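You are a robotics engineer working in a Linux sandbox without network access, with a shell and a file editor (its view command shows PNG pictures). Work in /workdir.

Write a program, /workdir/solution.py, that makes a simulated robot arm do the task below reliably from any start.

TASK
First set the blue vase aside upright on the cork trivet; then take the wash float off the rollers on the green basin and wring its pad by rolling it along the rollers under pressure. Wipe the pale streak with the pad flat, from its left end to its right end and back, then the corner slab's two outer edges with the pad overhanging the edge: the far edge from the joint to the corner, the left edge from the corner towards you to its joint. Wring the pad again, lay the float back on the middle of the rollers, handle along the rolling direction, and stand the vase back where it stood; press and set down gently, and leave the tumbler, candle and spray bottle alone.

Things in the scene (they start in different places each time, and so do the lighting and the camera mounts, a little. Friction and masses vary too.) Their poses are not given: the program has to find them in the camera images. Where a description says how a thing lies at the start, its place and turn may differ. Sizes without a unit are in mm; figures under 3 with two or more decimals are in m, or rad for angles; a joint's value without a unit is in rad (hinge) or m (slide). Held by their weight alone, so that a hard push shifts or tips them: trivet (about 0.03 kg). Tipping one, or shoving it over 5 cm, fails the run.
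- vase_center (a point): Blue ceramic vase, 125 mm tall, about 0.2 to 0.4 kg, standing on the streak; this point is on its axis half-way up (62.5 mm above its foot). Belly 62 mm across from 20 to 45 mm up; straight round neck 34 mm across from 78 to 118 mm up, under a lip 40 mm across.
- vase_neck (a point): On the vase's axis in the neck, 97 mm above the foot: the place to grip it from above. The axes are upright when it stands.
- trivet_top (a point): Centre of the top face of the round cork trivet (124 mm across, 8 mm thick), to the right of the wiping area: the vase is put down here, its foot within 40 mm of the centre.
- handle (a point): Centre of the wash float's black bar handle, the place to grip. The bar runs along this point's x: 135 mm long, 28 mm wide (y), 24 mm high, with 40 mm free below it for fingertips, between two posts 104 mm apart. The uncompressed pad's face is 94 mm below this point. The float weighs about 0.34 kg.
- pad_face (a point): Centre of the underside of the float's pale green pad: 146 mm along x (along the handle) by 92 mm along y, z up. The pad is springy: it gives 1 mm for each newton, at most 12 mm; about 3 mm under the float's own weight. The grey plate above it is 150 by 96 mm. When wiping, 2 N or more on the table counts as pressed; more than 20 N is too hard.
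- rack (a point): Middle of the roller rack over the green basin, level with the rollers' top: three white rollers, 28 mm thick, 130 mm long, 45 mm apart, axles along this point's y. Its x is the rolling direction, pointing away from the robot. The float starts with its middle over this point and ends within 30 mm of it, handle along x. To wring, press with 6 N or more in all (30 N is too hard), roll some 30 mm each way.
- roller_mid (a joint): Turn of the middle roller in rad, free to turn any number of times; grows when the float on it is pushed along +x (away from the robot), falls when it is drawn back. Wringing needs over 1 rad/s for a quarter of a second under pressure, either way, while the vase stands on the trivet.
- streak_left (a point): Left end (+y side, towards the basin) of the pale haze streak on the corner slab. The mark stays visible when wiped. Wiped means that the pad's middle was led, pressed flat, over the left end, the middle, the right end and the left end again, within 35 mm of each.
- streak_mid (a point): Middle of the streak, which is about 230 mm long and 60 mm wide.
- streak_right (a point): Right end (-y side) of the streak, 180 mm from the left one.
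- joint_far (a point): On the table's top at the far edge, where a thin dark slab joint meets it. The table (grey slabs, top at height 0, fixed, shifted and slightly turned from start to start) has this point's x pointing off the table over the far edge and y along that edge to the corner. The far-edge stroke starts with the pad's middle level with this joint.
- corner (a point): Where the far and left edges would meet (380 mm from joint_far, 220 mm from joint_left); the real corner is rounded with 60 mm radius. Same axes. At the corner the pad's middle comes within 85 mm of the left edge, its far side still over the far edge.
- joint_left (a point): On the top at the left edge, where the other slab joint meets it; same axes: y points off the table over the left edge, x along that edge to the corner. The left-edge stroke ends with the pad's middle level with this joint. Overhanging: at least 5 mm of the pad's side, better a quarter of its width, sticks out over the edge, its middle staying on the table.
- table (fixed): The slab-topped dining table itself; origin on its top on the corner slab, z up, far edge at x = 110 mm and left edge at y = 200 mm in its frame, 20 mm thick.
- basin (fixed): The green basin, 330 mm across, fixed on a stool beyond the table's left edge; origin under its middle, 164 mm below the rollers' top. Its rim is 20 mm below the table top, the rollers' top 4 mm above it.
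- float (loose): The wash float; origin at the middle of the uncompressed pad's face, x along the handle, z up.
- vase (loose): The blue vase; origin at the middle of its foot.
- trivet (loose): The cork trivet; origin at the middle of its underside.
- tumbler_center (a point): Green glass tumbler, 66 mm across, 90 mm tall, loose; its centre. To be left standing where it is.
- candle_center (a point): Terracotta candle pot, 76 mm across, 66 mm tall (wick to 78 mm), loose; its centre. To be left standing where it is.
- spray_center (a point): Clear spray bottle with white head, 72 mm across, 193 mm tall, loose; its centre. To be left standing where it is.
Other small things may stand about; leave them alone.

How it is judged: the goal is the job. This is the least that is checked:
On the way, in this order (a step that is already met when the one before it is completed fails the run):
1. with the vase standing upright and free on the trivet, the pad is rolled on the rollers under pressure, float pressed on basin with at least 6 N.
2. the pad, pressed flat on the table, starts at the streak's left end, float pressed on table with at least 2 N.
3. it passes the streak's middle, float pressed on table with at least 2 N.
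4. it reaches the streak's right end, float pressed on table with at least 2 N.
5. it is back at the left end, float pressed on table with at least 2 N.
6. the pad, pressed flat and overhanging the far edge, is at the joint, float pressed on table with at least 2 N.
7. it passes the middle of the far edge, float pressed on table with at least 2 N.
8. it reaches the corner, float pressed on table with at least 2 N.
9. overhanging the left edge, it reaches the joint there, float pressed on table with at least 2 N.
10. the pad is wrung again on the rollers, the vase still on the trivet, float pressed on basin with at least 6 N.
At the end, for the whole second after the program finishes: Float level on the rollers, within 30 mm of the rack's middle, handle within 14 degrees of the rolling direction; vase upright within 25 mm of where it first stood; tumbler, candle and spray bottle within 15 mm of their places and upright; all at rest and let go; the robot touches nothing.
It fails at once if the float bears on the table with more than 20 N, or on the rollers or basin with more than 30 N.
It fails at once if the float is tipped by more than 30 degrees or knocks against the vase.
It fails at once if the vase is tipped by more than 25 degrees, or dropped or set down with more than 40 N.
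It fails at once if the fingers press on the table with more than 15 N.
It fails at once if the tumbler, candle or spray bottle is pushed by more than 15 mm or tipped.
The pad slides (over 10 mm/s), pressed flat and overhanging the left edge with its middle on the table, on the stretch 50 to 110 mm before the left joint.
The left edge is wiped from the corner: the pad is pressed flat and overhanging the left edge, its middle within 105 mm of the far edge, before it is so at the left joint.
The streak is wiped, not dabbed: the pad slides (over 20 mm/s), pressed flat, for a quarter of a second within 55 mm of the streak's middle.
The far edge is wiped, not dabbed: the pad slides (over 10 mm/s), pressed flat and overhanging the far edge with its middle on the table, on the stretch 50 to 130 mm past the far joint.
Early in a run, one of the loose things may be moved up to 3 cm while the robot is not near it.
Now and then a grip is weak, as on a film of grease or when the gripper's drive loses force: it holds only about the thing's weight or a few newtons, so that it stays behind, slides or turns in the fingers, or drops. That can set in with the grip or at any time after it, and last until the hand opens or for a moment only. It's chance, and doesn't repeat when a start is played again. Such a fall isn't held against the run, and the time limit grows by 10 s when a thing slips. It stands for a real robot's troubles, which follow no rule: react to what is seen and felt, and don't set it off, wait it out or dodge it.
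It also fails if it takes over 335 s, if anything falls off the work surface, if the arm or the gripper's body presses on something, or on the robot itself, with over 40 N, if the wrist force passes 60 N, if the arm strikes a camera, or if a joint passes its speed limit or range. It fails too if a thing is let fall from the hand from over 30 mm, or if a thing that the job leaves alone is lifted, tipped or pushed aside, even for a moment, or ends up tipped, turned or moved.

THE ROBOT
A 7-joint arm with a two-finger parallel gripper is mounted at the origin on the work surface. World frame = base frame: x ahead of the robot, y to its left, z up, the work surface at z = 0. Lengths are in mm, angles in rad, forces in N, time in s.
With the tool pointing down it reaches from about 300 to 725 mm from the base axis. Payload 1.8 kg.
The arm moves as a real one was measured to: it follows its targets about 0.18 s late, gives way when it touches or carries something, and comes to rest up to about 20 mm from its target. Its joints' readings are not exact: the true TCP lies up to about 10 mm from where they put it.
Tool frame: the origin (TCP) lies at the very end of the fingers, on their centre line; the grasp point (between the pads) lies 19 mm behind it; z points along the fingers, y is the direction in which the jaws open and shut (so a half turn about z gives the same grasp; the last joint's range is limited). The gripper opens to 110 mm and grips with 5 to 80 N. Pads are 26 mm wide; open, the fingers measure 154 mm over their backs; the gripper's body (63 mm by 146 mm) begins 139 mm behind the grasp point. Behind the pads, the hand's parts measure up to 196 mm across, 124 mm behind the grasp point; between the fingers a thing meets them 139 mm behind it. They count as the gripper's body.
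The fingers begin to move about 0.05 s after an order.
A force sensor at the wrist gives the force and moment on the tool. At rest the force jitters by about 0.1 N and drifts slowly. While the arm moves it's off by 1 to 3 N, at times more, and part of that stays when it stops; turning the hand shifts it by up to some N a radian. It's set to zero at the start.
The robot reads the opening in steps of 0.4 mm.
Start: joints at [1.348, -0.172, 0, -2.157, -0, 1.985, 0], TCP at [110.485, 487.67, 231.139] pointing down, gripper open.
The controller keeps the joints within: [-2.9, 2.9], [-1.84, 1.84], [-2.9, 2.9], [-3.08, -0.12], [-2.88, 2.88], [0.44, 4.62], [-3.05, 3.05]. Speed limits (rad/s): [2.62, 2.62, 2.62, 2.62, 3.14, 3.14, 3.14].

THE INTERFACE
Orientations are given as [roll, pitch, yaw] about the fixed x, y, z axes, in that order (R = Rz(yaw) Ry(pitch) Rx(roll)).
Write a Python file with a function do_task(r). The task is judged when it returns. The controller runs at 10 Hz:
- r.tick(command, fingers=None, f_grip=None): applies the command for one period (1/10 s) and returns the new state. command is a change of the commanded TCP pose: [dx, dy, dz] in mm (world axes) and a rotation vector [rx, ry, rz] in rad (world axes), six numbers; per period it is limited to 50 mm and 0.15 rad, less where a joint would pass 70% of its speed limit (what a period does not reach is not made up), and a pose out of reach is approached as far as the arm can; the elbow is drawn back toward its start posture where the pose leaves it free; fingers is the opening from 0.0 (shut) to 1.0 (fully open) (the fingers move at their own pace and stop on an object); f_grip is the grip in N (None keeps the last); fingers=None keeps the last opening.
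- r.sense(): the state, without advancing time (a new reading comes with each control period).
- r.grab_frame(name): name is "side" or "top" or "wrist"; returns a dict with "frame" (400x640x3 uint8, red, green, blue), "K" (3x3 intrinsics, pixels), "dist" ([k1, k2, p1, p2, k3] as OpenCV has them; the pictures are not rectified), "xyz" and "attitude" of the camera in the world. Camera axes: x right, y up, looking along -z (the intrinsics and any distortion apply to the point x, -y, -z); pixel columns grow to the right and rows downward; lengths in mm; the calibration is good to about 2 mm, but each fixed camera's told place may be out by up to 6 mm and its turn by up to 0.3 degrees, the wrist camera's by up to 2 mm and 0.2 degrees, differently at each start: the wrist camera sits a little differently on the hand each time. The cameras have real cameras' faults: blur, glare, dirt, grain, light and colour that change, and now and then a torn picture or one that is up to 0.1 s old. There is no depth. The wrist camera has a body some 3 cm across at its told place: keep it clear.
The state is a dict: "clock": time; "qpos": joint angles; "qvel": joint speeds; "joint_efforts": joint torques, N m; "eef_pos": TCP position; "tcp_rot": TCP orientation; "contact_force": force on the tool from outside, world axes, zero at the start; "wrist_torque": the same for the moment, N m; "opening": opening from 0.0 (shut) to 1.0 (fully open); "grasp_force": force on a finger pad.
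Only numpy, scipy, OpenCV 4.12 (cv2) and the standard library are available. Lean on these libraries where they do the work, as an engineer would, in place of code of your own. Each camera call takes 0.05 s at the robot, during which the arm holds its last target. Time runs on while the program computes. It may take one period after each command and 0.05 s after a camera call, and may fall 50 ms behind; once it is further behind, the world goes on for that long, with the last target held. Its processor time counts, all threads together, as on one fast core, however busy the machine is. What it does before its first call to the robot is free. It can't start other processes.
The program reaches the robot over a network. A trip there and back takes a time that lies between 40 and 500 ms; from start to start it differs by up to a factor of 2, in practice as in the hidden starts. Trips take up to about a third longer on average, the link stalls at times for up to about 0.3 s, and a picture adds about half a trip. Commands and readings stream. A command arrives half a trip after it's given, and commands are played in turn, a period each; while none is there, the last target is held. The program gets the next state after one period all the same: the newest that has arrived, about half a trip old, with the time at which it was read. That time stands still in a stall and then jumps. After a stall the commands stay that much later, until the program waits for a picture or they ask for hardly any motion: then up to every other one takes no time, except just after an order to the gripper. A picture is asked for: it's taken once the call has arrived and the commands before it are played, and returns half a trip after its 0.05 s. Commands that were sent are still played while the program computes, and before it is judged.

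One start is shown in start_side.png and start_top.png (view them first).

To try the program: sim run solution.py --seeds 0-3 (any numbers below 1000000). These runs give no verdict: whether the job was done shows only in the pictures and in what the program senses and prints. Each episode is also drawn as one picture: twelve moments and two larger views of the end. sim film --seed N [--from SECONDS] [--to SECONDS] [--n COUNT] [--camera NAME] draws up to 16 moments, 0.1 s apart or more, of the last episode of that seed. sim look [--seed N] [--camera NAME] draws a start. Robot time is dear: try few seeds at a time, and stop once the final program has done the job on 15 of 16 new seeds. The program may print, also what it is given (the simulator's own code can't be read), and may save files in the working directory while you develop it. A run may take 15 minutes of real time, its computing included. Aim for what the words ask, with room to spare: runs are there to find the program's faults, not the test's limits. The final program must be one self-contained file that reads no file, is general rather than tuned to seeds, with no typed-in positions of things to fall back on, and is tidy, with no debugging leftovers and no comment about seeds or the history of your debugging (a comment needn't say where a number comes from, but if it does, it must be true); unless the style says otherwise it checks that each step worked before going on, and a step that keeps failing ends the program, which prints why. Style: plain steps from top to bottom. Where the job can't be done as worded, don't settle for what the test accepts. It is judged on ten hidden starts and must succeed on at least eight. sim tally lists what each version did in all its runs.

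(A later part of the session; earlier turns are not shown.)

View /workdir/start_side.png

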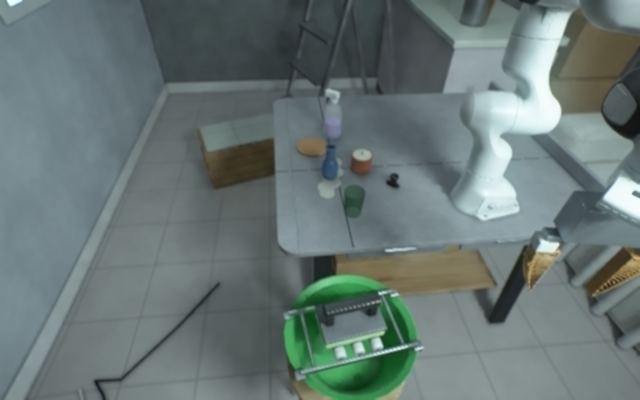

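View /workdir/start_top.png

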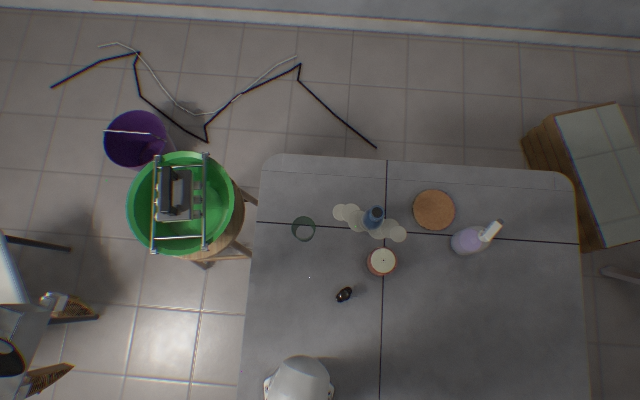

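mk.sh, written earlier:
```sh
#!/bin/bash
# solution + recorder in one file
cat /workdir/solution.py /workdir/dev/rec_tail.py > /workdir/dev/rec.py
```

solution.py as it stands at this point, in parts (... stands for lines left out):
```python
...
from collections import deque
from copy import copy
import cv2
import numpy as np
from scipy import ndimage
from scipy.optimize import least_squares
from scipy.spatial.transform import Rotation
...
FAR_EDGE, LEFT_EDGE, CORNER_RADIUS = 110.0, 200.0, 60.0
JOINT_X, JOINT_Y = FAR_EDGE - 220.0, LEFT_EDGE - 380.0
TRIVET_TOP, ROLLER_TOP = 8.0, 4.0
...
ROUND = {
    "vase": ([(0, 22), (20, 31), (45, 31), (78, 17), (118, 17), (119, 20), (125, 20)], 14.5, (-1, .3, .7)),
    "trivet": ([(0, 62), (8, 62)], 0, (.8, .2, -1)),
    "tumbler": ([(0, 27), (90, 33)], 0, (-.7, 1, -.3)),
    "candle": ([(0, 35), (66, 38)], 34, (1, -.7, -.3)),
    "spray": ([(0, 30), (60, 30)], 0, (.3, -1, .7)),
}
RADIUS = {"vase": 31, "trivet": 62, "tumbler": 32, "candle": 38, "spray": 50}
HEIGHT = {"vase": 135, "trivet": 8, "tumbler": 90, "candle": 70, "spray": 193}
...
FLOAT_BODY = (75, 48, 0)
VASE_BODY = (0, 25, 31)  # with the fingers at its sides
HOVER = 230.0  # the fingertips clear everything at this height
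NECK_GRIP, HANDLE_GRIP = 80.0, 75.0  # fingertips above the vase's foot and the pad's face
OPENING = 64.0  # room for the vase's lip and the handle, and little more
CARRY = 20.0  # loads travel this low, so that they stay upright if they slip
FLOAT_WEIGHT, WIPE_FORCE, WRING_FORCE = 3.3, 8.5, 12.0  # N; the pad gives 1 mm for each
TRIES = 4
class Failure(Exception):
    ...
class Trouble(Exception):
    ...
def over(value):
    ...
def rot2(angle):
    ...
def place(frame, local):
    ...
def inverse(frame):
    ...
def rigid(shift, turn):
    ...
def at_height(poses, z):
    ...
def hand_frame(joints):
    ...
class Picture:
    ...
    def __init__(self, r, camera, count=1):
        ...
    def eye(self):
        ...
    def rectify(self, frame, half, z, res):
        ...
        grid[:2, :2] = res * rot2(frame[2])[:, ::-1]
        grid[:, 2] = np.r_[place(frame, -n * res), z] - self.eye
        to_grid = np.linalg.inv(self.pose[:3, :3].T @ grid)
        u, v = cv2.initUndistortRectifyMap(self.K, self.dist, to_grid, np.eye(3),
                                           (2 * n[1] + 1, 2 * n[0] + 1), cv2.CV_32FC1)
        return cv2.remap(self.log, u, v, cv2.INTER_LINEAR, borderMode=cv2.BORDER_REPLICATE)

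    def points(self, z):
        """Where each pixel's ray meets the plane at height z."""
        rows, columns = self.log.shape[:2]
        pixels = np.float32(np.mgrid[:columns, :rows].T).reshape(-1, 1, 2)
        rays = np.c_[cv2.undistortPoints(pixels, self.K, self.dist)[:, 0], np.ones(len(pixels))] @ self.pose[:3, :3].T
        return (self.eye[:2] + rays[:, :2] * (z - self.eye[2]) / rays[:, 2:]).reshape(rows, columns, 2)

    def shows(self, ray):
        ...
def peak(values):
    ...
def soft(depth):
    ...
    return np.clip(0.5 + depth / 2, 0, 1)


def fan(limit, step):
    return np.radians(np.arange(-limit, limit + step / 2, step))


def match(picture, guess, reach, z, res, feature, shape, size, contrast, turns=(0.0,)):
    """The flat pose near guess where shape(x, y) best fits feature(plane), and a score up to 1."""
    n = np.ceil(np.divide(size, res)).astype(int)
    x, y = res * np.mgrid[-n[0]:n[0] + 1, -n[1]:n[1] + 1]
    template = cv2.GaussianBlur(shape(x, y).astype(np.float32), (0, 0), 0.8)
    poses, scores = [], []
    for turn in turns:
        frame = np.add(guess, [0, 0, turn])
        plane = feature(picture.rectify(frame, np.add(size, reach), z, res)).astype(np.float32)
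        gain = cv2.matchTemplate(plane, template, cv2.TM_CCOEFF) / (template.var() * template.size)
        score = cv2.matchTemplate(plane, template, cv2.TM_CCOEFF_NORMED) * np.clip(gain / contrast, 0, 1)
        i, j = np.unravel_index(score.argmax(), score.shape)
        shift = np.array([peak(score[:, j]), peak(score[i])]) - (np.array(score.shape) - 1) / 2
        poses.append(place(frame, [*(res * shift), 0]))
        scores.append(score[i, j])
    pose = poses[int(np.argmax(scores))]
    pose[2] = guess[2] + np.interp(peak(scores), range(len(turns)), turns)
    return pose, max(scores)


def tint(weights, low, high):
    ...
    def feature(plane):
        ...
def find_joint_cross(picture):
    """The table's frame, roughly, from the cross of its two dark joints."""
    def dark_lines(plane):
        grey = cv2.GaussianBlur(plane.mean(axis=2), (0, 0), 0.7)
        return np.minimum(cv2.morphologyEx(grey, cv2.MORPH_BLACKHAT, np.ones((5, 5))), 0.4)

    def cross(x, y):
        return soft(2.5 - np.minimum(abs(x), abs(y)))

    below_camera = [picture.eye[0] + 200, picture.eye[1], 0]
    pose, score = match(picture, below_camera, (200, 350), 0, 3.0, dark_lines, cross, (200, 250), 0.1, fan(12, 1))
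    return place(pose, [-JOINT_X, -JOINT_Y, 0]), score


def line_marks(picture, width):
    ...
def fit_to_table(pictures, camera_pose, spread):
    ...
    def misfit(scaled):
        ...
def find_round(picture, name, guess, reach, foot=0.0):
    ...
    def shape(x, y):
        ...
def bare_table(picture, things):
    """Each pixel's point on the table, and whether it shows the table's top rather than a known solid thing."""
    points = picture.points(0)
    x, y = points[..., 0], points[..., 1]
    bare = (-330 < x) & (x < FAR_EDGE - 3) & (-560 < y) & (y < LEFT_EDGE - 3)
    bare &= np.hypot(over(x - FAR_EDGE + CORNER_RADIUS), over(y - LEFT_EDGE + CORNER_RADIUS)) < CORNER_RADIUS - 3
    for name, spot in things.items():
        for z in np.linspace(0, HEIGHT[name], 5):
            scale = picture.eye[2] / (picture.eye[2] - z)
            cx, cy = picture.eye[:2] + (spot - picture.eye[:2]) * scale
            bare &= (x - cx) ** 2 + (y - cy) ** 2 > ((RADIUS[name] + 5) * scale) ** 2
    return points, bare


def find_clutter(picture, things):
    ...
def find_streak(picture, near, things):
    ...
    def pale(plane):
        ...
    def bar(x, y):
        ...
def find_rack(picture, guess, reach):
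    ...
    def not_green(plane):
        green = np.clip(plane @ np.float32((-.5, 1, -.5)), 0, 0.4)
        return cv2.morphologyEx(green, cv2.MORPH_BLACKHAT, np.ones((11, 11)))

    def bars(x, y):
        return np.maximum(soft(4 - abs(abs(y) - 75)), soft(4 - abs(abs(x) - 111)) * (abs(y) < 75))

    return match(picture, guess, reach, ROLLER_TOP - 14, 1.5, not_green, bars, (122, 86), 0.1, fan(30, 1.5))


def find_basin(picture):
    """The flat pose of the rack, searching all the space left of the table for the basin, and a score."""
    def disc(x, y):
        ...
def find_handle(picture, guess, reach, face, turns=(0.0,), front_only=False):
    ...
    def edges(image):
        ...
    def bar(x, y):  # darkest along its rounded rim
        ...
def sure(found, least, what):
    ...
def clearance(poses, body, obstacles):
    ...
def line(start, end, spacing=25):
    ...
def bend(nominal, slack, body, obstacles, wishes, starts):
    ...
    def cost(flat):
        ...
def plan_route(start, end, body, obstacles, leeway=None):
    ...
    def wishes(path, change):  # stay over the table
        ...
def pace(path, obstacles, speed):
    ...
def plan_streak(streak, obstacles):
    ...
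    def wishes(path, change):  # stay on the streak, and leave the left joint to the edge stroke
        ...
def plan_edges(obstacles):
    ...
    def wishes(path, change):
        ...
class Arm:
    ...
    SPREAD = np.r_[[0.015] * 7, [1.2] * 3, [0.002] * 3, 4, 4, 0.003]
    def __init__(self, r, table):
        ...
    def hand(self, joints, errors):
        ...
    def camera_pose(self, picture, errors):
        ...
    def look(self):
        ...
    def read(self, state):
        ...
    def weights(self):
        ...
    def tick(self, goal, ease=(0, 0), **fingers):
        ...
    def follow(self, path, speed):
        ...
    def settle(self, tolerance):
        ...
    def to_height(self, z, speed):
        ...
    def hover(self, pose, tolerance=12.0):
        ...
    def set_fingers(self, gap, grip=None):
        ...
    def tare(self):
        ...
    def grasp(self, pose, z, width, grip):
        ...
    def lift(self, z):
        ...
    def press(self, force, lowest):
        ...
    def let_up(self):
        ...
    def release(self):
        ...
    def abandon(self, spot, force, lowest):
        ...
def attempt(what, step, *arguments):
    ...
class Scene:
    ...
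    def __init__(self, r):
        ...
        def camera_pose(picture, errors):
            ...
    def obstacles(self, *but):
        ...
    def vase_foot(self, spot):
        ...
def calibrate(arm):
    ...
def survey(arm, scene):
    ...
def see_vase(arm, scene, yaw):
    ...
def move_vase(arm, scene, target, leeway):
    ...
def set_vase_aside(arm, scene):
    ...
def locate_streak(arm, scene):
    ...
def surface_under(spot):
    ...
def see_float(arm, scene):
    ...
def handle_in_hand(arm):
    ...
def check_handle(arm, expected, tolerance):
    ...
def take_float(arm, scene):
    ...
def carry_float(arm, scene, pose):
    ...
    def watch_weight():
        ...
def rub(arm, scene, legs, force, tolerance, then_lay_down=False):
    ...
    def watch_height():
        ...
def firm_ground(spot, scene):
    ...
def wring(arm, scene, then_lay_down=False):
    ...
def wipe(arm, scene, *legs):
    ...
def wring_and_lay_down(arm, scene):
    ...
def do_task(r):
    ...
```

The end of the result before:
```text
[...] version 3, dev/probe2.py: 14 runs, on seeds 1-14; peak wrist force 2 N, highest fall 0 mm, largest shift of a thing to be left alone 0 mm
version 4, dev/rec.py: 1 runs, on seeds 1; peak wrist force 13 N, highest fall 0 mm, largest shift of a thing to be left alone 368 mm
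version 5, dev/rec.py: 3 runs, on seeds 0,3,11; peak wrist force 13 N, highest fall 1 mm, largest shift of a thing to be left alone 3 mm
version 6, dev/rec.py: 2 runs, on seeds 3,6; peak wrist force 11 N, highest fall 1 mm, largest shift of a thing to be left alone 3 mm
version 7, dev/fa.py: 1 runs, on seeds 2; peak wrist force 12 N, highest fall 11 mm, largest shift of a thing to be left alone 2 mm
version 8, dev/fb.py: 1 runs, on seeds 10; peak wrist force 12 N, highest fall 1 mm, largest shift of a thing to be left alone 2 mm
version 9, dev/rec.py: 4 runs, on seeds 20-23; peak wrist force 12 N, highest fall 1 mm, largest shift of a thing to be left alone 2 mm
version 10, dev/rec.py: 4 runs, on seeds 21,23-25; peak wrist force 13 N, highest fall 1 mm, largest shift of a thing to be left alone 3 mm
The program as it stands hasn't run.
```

```bash
cd /workdir && sed -n 333,520p solution.py; sim film --seed 1 --n 12 --camera top; ls -t data | head -40
```

```text
    def edges(image):
        return np.clip(cv2.GaussianBlur(image, (0, 0), 0.8) - cv2.GaussianBlur(image, (0, 0), 2.5), -0.1, 0.1)

    def bar(x, y):  # darkest along its rounded rim
        depth = np.minimum(66.5 - abs(x + shift), 13.2 - abs(y))
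        return edges(0.3 * soft(depth - 2) - 0.55 * soft(depth))

    shift = 55 if front_only else 0
    pose, score = match(picture, place(guess, [shift, 0, 0]), reach, face + 101, 1.0,
                        lambda plane: edges(plane.max(axis=2)), bar, (73 - shift, 20), 0.3, turns)
    return place(pose, [-shift, 0, 0]), score


def sure(found, least, what):
    """What a search found, if its score is good enough."""
    value, score = found
    if not score >= least:
        raise Trouble(f"cannot see {what} (score {score:.2f})")
    return value


# ---------------------------------------------------------------- planning

def clearance(poses, body, obstacles):
    """Gap between the body at each flat pose and each round obstacle (x, y, radius)."""
    dx, dy = obstacles[:, 0] - poses[:, :1], obstacles[:, 1] - poses[:, 1:2]
    c, s = np.cos(poses[:, 2:]), np.sin(poses[:, 2:])
    u, v = abs(c * dx + s * dy) - body[0], abs(c * dy - s * dx) - body[1]
    outside = np.hypot(np.maximum(u, 0), np.maximum(v, 0)) + np.minimum(np.maximum(u, v), 0)
    return outside - body[2] - obstacles[:, 2]


def line(start, end, spacing=25):
    return np.linspace(start, end, int(np.hypot(*np.subtract(end, start)[:2]) / spacing) + 3)


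def bend(nominal, slack, body, obstacles, wishes, starts):
    """Bend a path of flat poses, each within about its slack, to keep the body clear of the obstacles."""
    def cost(flat):
        change = flat.reshape(-1, 3) * [1, 1, 0.01]
        path = nominal + change
        gaps = clearance(np.r_[path, (path[1:] + path[:-1]) / 2], body, obstacles).ravel()
        return np.r_[(change / slack).ravel(), (np.diff(change, axis=0) / [10, 10, 0.15]).ravel(),
                     over(30 - gaps) / 8, over(8 - gaps) * 2, over(5 - gaps) * 15,
                     over(abs(path[:, 2] + 0.6) - 1.8) * 100, wishes(path, change)]

    fits = [least_squares(cost, (np.broadcast_to(start, nominal.shape) * [1, 1, 100.0]).ravel(),
                          method="lm", ftol=1e-3, max_nfev=30 * nominal.size) for start in starts]
    return nominal + min(fits, key=lambda fit: fit.cost).x.reshape(-1, 3) * [1, 1, 0.01]


def plan_route(start, end, body, obstacles, leeway=None):
    """A low path between two flat poses. With a leeway, both ends may turn and the last may shift that far."""
    nominal = line(start, end, 30)
    slack = np.tile([150, 150, 2.0], (len(nominal), 1))
    slack[[0, -1]] = 0.05, 0.05, 0.001 if leeway is None else 1.5
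    slack[-1, :2] += (leeway or 0) / 3
    bow = np.outer(np.sin(np.linspace(0, np.pi, len(nominal))), [120, 0, 0])

    def wishes(path, change):  # stay over the table
        return np.r_[over(path[:, 0] - FAR_EDGE + 45) / 5, over(np.hypot(*change[-1, :2]) - (leeway or 0)) * 2]

    path = bend(nominal, slack, body, obstacles, wishes, [0 * bow, bow, -bow])
    gaps = clearance(path, body, obstacles).min(axis=1)
    if gaps.min() < min(gaps[0], gaps[-1], 5) - 5:
        raise Failure("there is no free way between the things on the table")
    return path


def pace(path, obstacles, speed):
    """Speeds for leading the float along a path: lower where room is short, as the hand then strays less."""
    gaps = ndimage.minimum_filter1d(clearance(path, FLOAT_BODY, obstacles).min(axis=1), 3)
    return speed * np.interp(gaps, [9, 26], [0.35, 1])


def plan_streak(streak, obstacles):
    """The pad's path from the streak's left end to its right end, and whether it keeps near enough to it."""
    nominal = place(streak, np.linspace([0, 90, -np.pi / 2], [0, -90, -np.pi / 2], 11))

    def wishes(path, change):  # stay on the streak, and leave the left joint to the edge stroke
        side = path[:, 1] + 73 * abs(np.sin(path[:, 2])) + 46 * abs(np.cos(path[:, 2]))
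        near_joint = nominal[:, 0] < JOINT_X + 70
        return np.r_[over(np.hypot(change[:, 0], change[:, 1]) - 24), over(side - LEFT_EDGE) * near_joint / 1.5]

    slack, starts = np.array([9, 9, 0.6]), [[10, 0, turn] for turn in (0, -0.7, 0.7, 1.4)]
    path = bend(nominal, slack, FLOAT_BODY, obstacles, wishes, starts)
    if np.hypot(*(path - nominal)[[0, len(path) // 2, -1], :2].T).max() < 35:
        return path, True
    return bend(nominal, slack, FLOAT_BODY, obstacles + [0, 0, 10], wishes, starts), False


def plan_edges(obstacles):
    """The pad's path from the far joint round the corner to the left joint, a quarter of it overhanging."""
    inset = 22.0
    centre = np.array([FAR_EDGE, LEFT_EDGE]) - CORNER_RADIUS
    arc = np.array([[*(centre + rot2(a) @ [CORNER_RADIUS - inset, 0]), a - np.pi / 2]
                    for a in np.linspace(0, np.pi / 2, 7)])
    far = line([FAR_EDGE - inset, JOINT_Y, -np.pi / 2], arc[0], 30)[:-1]
    left = line(arc[-1], [JOINT_X, LEFT_EDGE - inset, 0], 25)[1:]
    nominal = np.r_[far, arc, left]

    def wishes(path, change):
        return over(abs(change[:, :2]) - 10).ravel()

    return bend(nominal, np.array([5, 5, 0.2]), FLOAT_BODY, obstacles, wishes, [np.zeros(3)])


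# ---------------------------------------------------------------- the arm

class Arm:
    """Leads the hand in the table's frame, making up for friction, sag and the errors of the readings."""

    # Expected size of the errors: joint readings, wrist camera's shift and turn, the table's place and turn.
    SPREAD = np.r_[[0.015] * 7, [1.2] * 3, [0.002] * 3, 4, 4, 0.003]

    def __init__(self, r, table):
        self.r, self.table = r, table
        self.errors = np.zeros(len(self.SPREAD))
        self.forces, self.zero = deque(maxlen=4), np.zeros(3)
        self.push = None  # the downward force that is kept up in place of a height
        self.held = None  # the fingers' gap and grip while they hold something
        self.watch = None  # a further check, made every period
        self.read(r.sense())
        self.goal, self.miss = self.pose.copy(), np.zeros(4)
        self.trail = deque([self.goal] * 10, maxlen=10)

    def hand(self, joints, errors):
        x, y, yaw = inverse(self.table + errors[13:])
        return rigid([x, y, 0], [0, 0, yaw]) @ hand_frame(joints + errors[:7])

    def camera_pose(self, picture, errors):
        return self.hand(picture.joints, errors) @ picture.mount @ rigid(errors[7:10], errors[10:13])

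    def look(self):
        picture = Picture(self.r, "wrist")
        picture.joints = self.r.sense()["qpos"]
        picture.mount = np.linalg.inv(hand_frame(picture.joints)) @ picture.told
        picture.pose = self.camera_pose(picture, self.errors)
        self.read(self.r.sense())
        return picture

    def read(self, state):
        hand = self.hand(state["qpos"], self.errors)
        yaw, *self.tilt = Rotation.from_matrix(hand[:3, :3] * [1, -1, -1]).as_euler("zxy")
        self.pose = np.r_[hand[:3, 3], yaw]
        self.gap, self.grip = 110 * state["opening"], state["grasp_force"]
        self.forces.append(state["contact_force"])
        self.force = np.mean(self.forces, axis=0) - self.zero

    @property
    def weights(self):
        """What a miss in x, y, z and yaw counts for, in mm."""
        return np.array([1, 1, self.push is None, 100.0])

    def tick(self, goal, ease=(0, 0), **fingers):
        """One period. The readings come late, so they are compared with the nearest of the recent goals."""
        trail, goal = np.array(self.trail), np.array(goal, float)
        misses = (np.linspace(trail[:-3], trail[1:-2], 8).reshape(-1, 4) - self.pose) * self.weights
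        miss = np.clip(misses[np.linalg.norm(misses, axis=1).argmin()], -10, 10) / [1, 1, 1, 100]
        step = goal - self.goal + 0.12 * miss + 0.3 * (miss - self.miss)
        if self.push is not None:
            step[2] = np.clip(0.25 * (self.forces[-1][2] - self.zero[2] - self.push), -2.5, 2.5)
            goal[2] = self.goal[2] + step[2]
        self.goal, self.miss = goal, miss
        self.trail.append(goal)
        to_base = rot2(self.table[2])
        command = np.r_[to_base @ step[:2] + ease, step[2], -0.1 * to_base @ self.tilt, step[3]]
        self.read(self.r.tick(command, **fingers))

        if np.linalg.norm(self.force) > 22 and self.force @ command[:3] < 0:
            raise Trouble("the hand met too much resistance")
        if self.held and (abs(self.gap - self.held[0]) > 3 or self.grip < self.held[1] / 3):
            raise Trouble(f"the grip gave way (gap {self.gap:.0f} mm, {self.grip:.0f} N)")
        if self.watch:
            self.watch()

    def follow(self, path, speed):
        """Go along the hand poses at one speed, or one for each, starting and stopping smoothly."""
        path = np.vstack([self.goal, path])
        steps = np.diff(path, axis=0)
        lengths = np.linalg.norm(steps[:, :3] * self.weights[:3], axis=1)
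        turns = abs(steps[:, 3]) * np.minimum(60 + speed, 280)
        due = np.r_[0, np.cumsum(np.maximum(lengths, turns) / speed)]
        progress = np.cumsum(np.convolve(np.ones(int(10 * due[-1]) + 1), np.hanning(9)[1:-1]))
        for moment in progress * due[-1] / progress[-1]:
            self.tick([np.interp(moment, due, column) for column in path.T])

    def settle(self, tolerance):
picture: /workdir/pics/part_0_1.png
r_59cd79.pkl
r_b90b80.pkl
r_5e81f7.pkl
r_2e238c.pkl
r_e3c300.pkl
r_9eec3f.pkl
r_0feb15.pkl
r_c00b42.pkl
r_56ad34.pkl
r_0313c7.pkl
r_7e3475.pkl
r_80f8a7.pkl
r_79396d.pkl
p2_b1ca4d.pkl
p2_b3eb4d.pkl
p2_714311.pkl
p2_4b8201.pkl
p2_c00b42.pkl
p2_7e3475.pkl
p2_d8bc51.pkl
p2_0313c7.pkl
p2_3f8f14.pkl
p2_cbc4d8.pkl
p2_e3219b.pkl
p2_56ad34.pkl
p2_0feb15.pkl
p2_79396d.pkl
p1_0.pkl
p0_1.pkl
p0_0.pkl
```

View /workdir/pics/part_0_1.png

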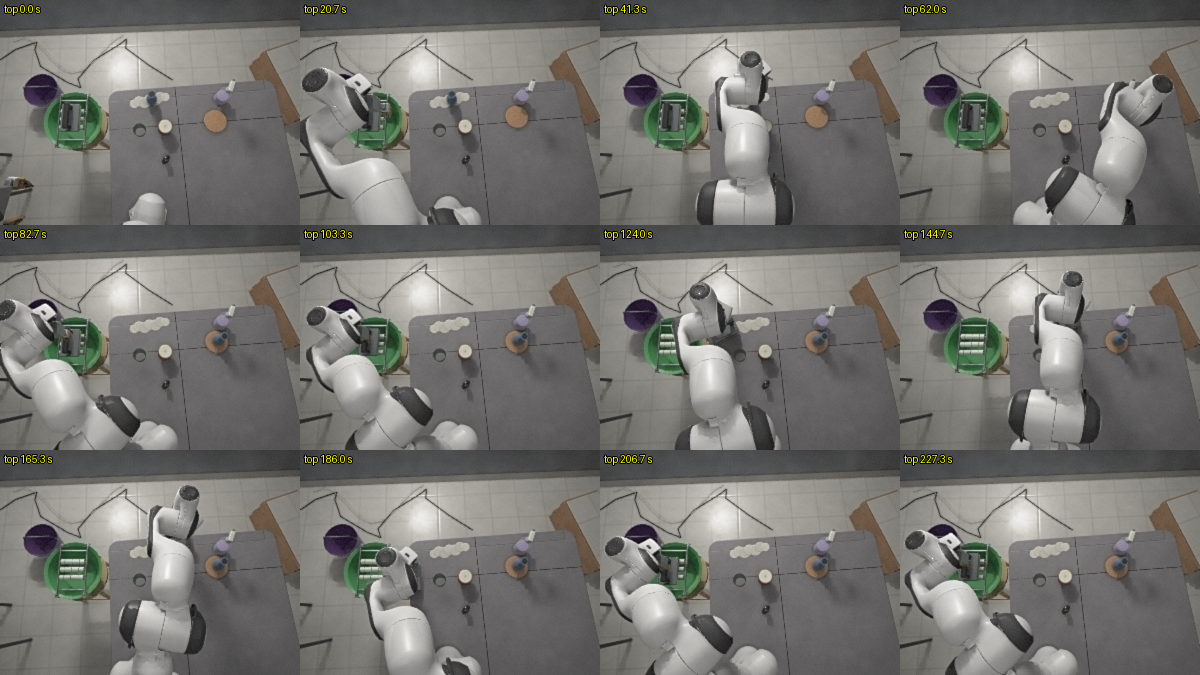

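```bash
cd /workdir && python3 - <<'E'
s=open('solution.py').read()
s=s.replace("below_camera = [picture","guess = [picture").replace("match(picture, below_camera,","match(picture, guess,")
s=s.replace('''    def points(self, z):
        """Where each pixel's ray meets the plane at height z."""''','''    def points(self):
        """Where each pixel's ray meets the plane of the table's top."""''')
s=s.replace("(self.eye[:2] + rays[:, :2] * (z - self.eye[2]) / rays[:, 2:])","(self.eye[:2] - rays[:, :2] * self.eye[2] / rays[:, 2:])").replace("picture.points(0)","picture.points()")
open('solution.py','w').write(s)
E
grep -n "points(" solution.py dev/rec_tail.py; dev/mk.sh; sim run dev/rec.py --seeds 100-103 | tee dev/r.log; python3 dev/judge.py $(grep saved dev/r.log | awk '{print $2}')
```

```text
solution.py:125:    def points(self):
solution.py:271:    points = picture.points()
seed 100: ran (203.32 s, 3.64 s of it while the program computed)
  peaks (forces smoothed over 0.04 s; joint_speed as a share of its limit): {'wrist_N': 11.92, 'joint_speed': 0.39}
  printed:
    Done.
    saved b61dc1
seed 101: ran (205.73 s, 4.08 s of it while the program computed)
  peaks (forces smoothed over 0.04 s; joint_speed as a share of its limit): {'wrist_N': 11.83, 'joint_speed': 0.39}
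  printed:
    Done.
    saved 387f04
seed 102: ran (195.28 s, 2.89 s of it while the program computed)
  peaks (forces smoothed over 0.04 s; joint_speed as a share of its limit): {'wrist_N': 11.91, 'joint_speed': 0.39}
  printed:
    Done.
    saved eeb8fc
seed 103: ran (207.97 s, 3.19 s of it while the program computed)
  peaks (forces smoothed over 0.04 s; joint_speed as a share of its limit): {'wrist_N': 12.38, 'joint_speed': 0.39}
  printed:
    Done.
    saved 0b1ed8
seed 100 drawn, picture: /workdir/pics/film_37_100.png
seed 101 drawn, picture: /workdir/pics/film_37_101.png
seed 102 drawn, picture: /workdir/pics/film_37_102.png
seed 103 drawn, picture: /workdir/pics/film_37_103.png
4 run
===== b61dc1 t 200
 at {'vase': [36.0, 98.0], 'trivet': [-122.0, -458.0], 'tumbler': [-190.0, 46.0], 'candle': [-152.0, -119.0], 'spray': [26.0, -401.0]}
 moved {'vase': 2.9, 'trivet': 0.1, 'tumbler': '?', 'candle': 0.1, 'spray': 0.5}
 min scores {'joint_cross': 0.77, 'rack': 0.76, 'basin': 0.76, 'roundvase': 0.75, 'roundtrivet': 0.58, 'roundtumbler': 0.91, 'roundcandle': 0.86, 'roundspray': 0.93, 'streak': 0.86} handle 0.39
 in hand [-3, -5, -5, -5, -5, -5, -6, -5]
 streak [[28.7, 93.3, 17.0, 0.86], [28.4, 93.4, 17.2, 0.87]] clutter [[-286.0, -111.0, 20.0], [-303.0, -105.0, 11.0]]
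 wring t=81 F 9.2..13.7 slid 2.9..4.3 tilt 1.5 gap 278 roll -36..36 v -57..47
 wipe t=101 F 6.5..10.2 slid 2.5..4.3 tilt 1.3 gap 135 L 1 M 2 R 1 L 2 | left: inset 19 overhang 65 from joint 110
 wipe t=125 F 7.1..10.9 slid 2.7..4.2 tilt 1.1 gap 49 start -1 far inset 13..30 left inset 23..24 end 2
 wring_an t=151 F 9.1..14.5 slid 2.9..4.5 tilt 1.4 gap 280 roll -36..33 v -54..49
 carry float: gap 52 z 15..27 Fz max 0.7 | vase: gap 40 z 17..27 home err 3.5 on trivet 7.0 float [-0.4 -0.4 -0. ]
===== 387f04 t 202
 at {'vase': [-54.0, -39.0], 'trivet': [-83.0, -439.0], 'tumbler': [-202.0, 57.0], 'candle': [-131.0, -113.0], 'spray': [-149.0, -341.0]}
 moved {'vase': '?', 'trivet': 0.3, 'tumbler': 0.2, 'candle': 0.2, 'spray': 2.3}
 min scores {'joint_cross': 0.7, 'rack': 0.71, 'basin': 0.71, 'roundvase': 0.78, 'roundtrivet': 0.51, 'roundtumbler': 0.91, 'roundcandle': 0.89, 'roundspray': 0.79, 'streak': 0.85} handle 0.36
 in hand [-3, -3, -3, -3, -3, -3, -4, -3]
 streak [[-52.9, -25.0, 7.8, 0.87], [-52.5, -25.3, 7.2, 0.85]] clutter [[-291.0, -94.0, 14.0]]
 wring t=79 F 9.3..14.1 slid 0.7..2.2 tilt 1.3 gap 300 roll -35..34 v -57..42
 wipe t=101 F 7.3..10.6 slid 0.2..2.1 tilt 1.4 gap 21 L 1 M 11 R 18 L 2 | left: inset 136 overhang -53 from joint 45
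 wipe t=124 F 6.5..10.0 slid 0.9..2.1 tilt 0.9 gap 41 start 1 far inset 17..29 left inset 22..25 end -1
 wring_an t=154 F 9.0..14.1 slid 0.4..2.2 tilt 1.4 gap 302 roll -36..32 v -58..50
 carry float: gap 39 z 16..27 Fz max 0.5 | vase: gap 26 z 18..29 home err 4.3 on trivet 3.1 float [ 2.1 -1.4  0.2]
===== eeb8fc t 192
 at {'vase': [-56.0, -110.0], 'trivet': [40.0, -387.0], 'tumbler': [-108.0, -187.0], 'candle': [-131.0, -20.0], 'spray': [-73.0, -391.0]}
 moved {'vase': '?', 'trivet': 0.1, 'tumbler': 9.1, 'candle': 7.5, 'spray': 1.1}
 min scores {'joint_cross': 0.68, 'rack': 0.77, 'basin': 0.77, 'roundvase': 0.83, 'roundtrivet': 0.57, 'roundtumbler': 0.9, 'roundcandle': 0.87, 'roundspray': 0.82, 'streak': 0.87} handle 0.47
 in hand [5, 5, 4, 5, 4, 5, 4, 5]
 streak [[-55.1, -68.8, -7.5, 0.88], [-56.5, -71.9, -9.6, 0.87]] clutter []
 wring t=71 F 9.2..13.6 slid -1.2..0.0 tilt 1.5 gap 335 roll -33..33 v -57..47
 wipe t=91 F 6.7..10.9 slid -1.0..1.1 tilt 1.3 gap -6 L 14 M 21 R 35 L 15 | left: inset 179 overhang -100 from joint 81
 wipe t=120 F 6.6..10.2 slid -1.2..0.3 tilt 1.3 gap 72 start 1 far inset 18..28 left inset 19..26 end -0
 wring_an t=150 F 9.3..13.9 slid -1.2..0.4 tilt 1.6 gap 334 roll -36..33 v -59..46
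 carry float: gap 22 z 13..27 Fz max 0.6 | vase: gap 24 z 22..26 home err 3.8 on trivet 10.0 float [-0.   0.5  0.2]
===== 0b1ed8 t 204
 at {'vase': [56.0, 21.0], 'trivet': [-62.0, -456.0], 'tumbler': [-193.0, -150.0], 'candle': [-133.0, -12.0], 'spray': [-120.0, -319.0]}
 moved {'vase': 2.6, 'trivet': 0.2, 'tumbler': 0.6, 'candle': 0.5, 'spray': 2.6}
 min scores {'joint_cross': 0.61, 'rack': 0.74, 'basin': 0.74, 'roundvase': 0.76, 'roundtrivet': 0.54, 'roundtumbler': 0.9, 'roundcandle': 0.89, 'roundspray': 0.8, 'streak': 0.85} handle 0.35
 in hand [-1, -1, -2, -1, 0, -1, -2, -1]
 streak [[68.5, 61.7, -12.4, 0.85], [69.2, 63.5, -12.3, 0.86]] clutter [[-280.0, -87.0, 12.0]]
 wring t=79 F 9.4..14.6 slid -0.1..1.7 tilt 1.4 gap 348 roll -37..34 v -55..45
 wipe t=100 F 6.5..10.6 slid -1.6..0.8 tilt 2.0 gap 88 L 0 M 3 R 0 L 1 | left: inset 47 overhang 34 from joint 199
 wipe t=127 F 6.5..10.8 slid -0.4..1.1 tilt 0.8 gap 102 start -2 far inset 18..29 left inset 22..24 end 2
 wring_an t=157 F 9.8..13.4 slid -0.0..1.2 tilt 1.6 gap 348 roll -36..33 v -56..49
 carry float: gap 95 z 16..25 Fz max 0.8 | vase: gap 42 z 20..25 home err 2.1 on trivet 4.3 float [1.6 1.9 0.1]
```

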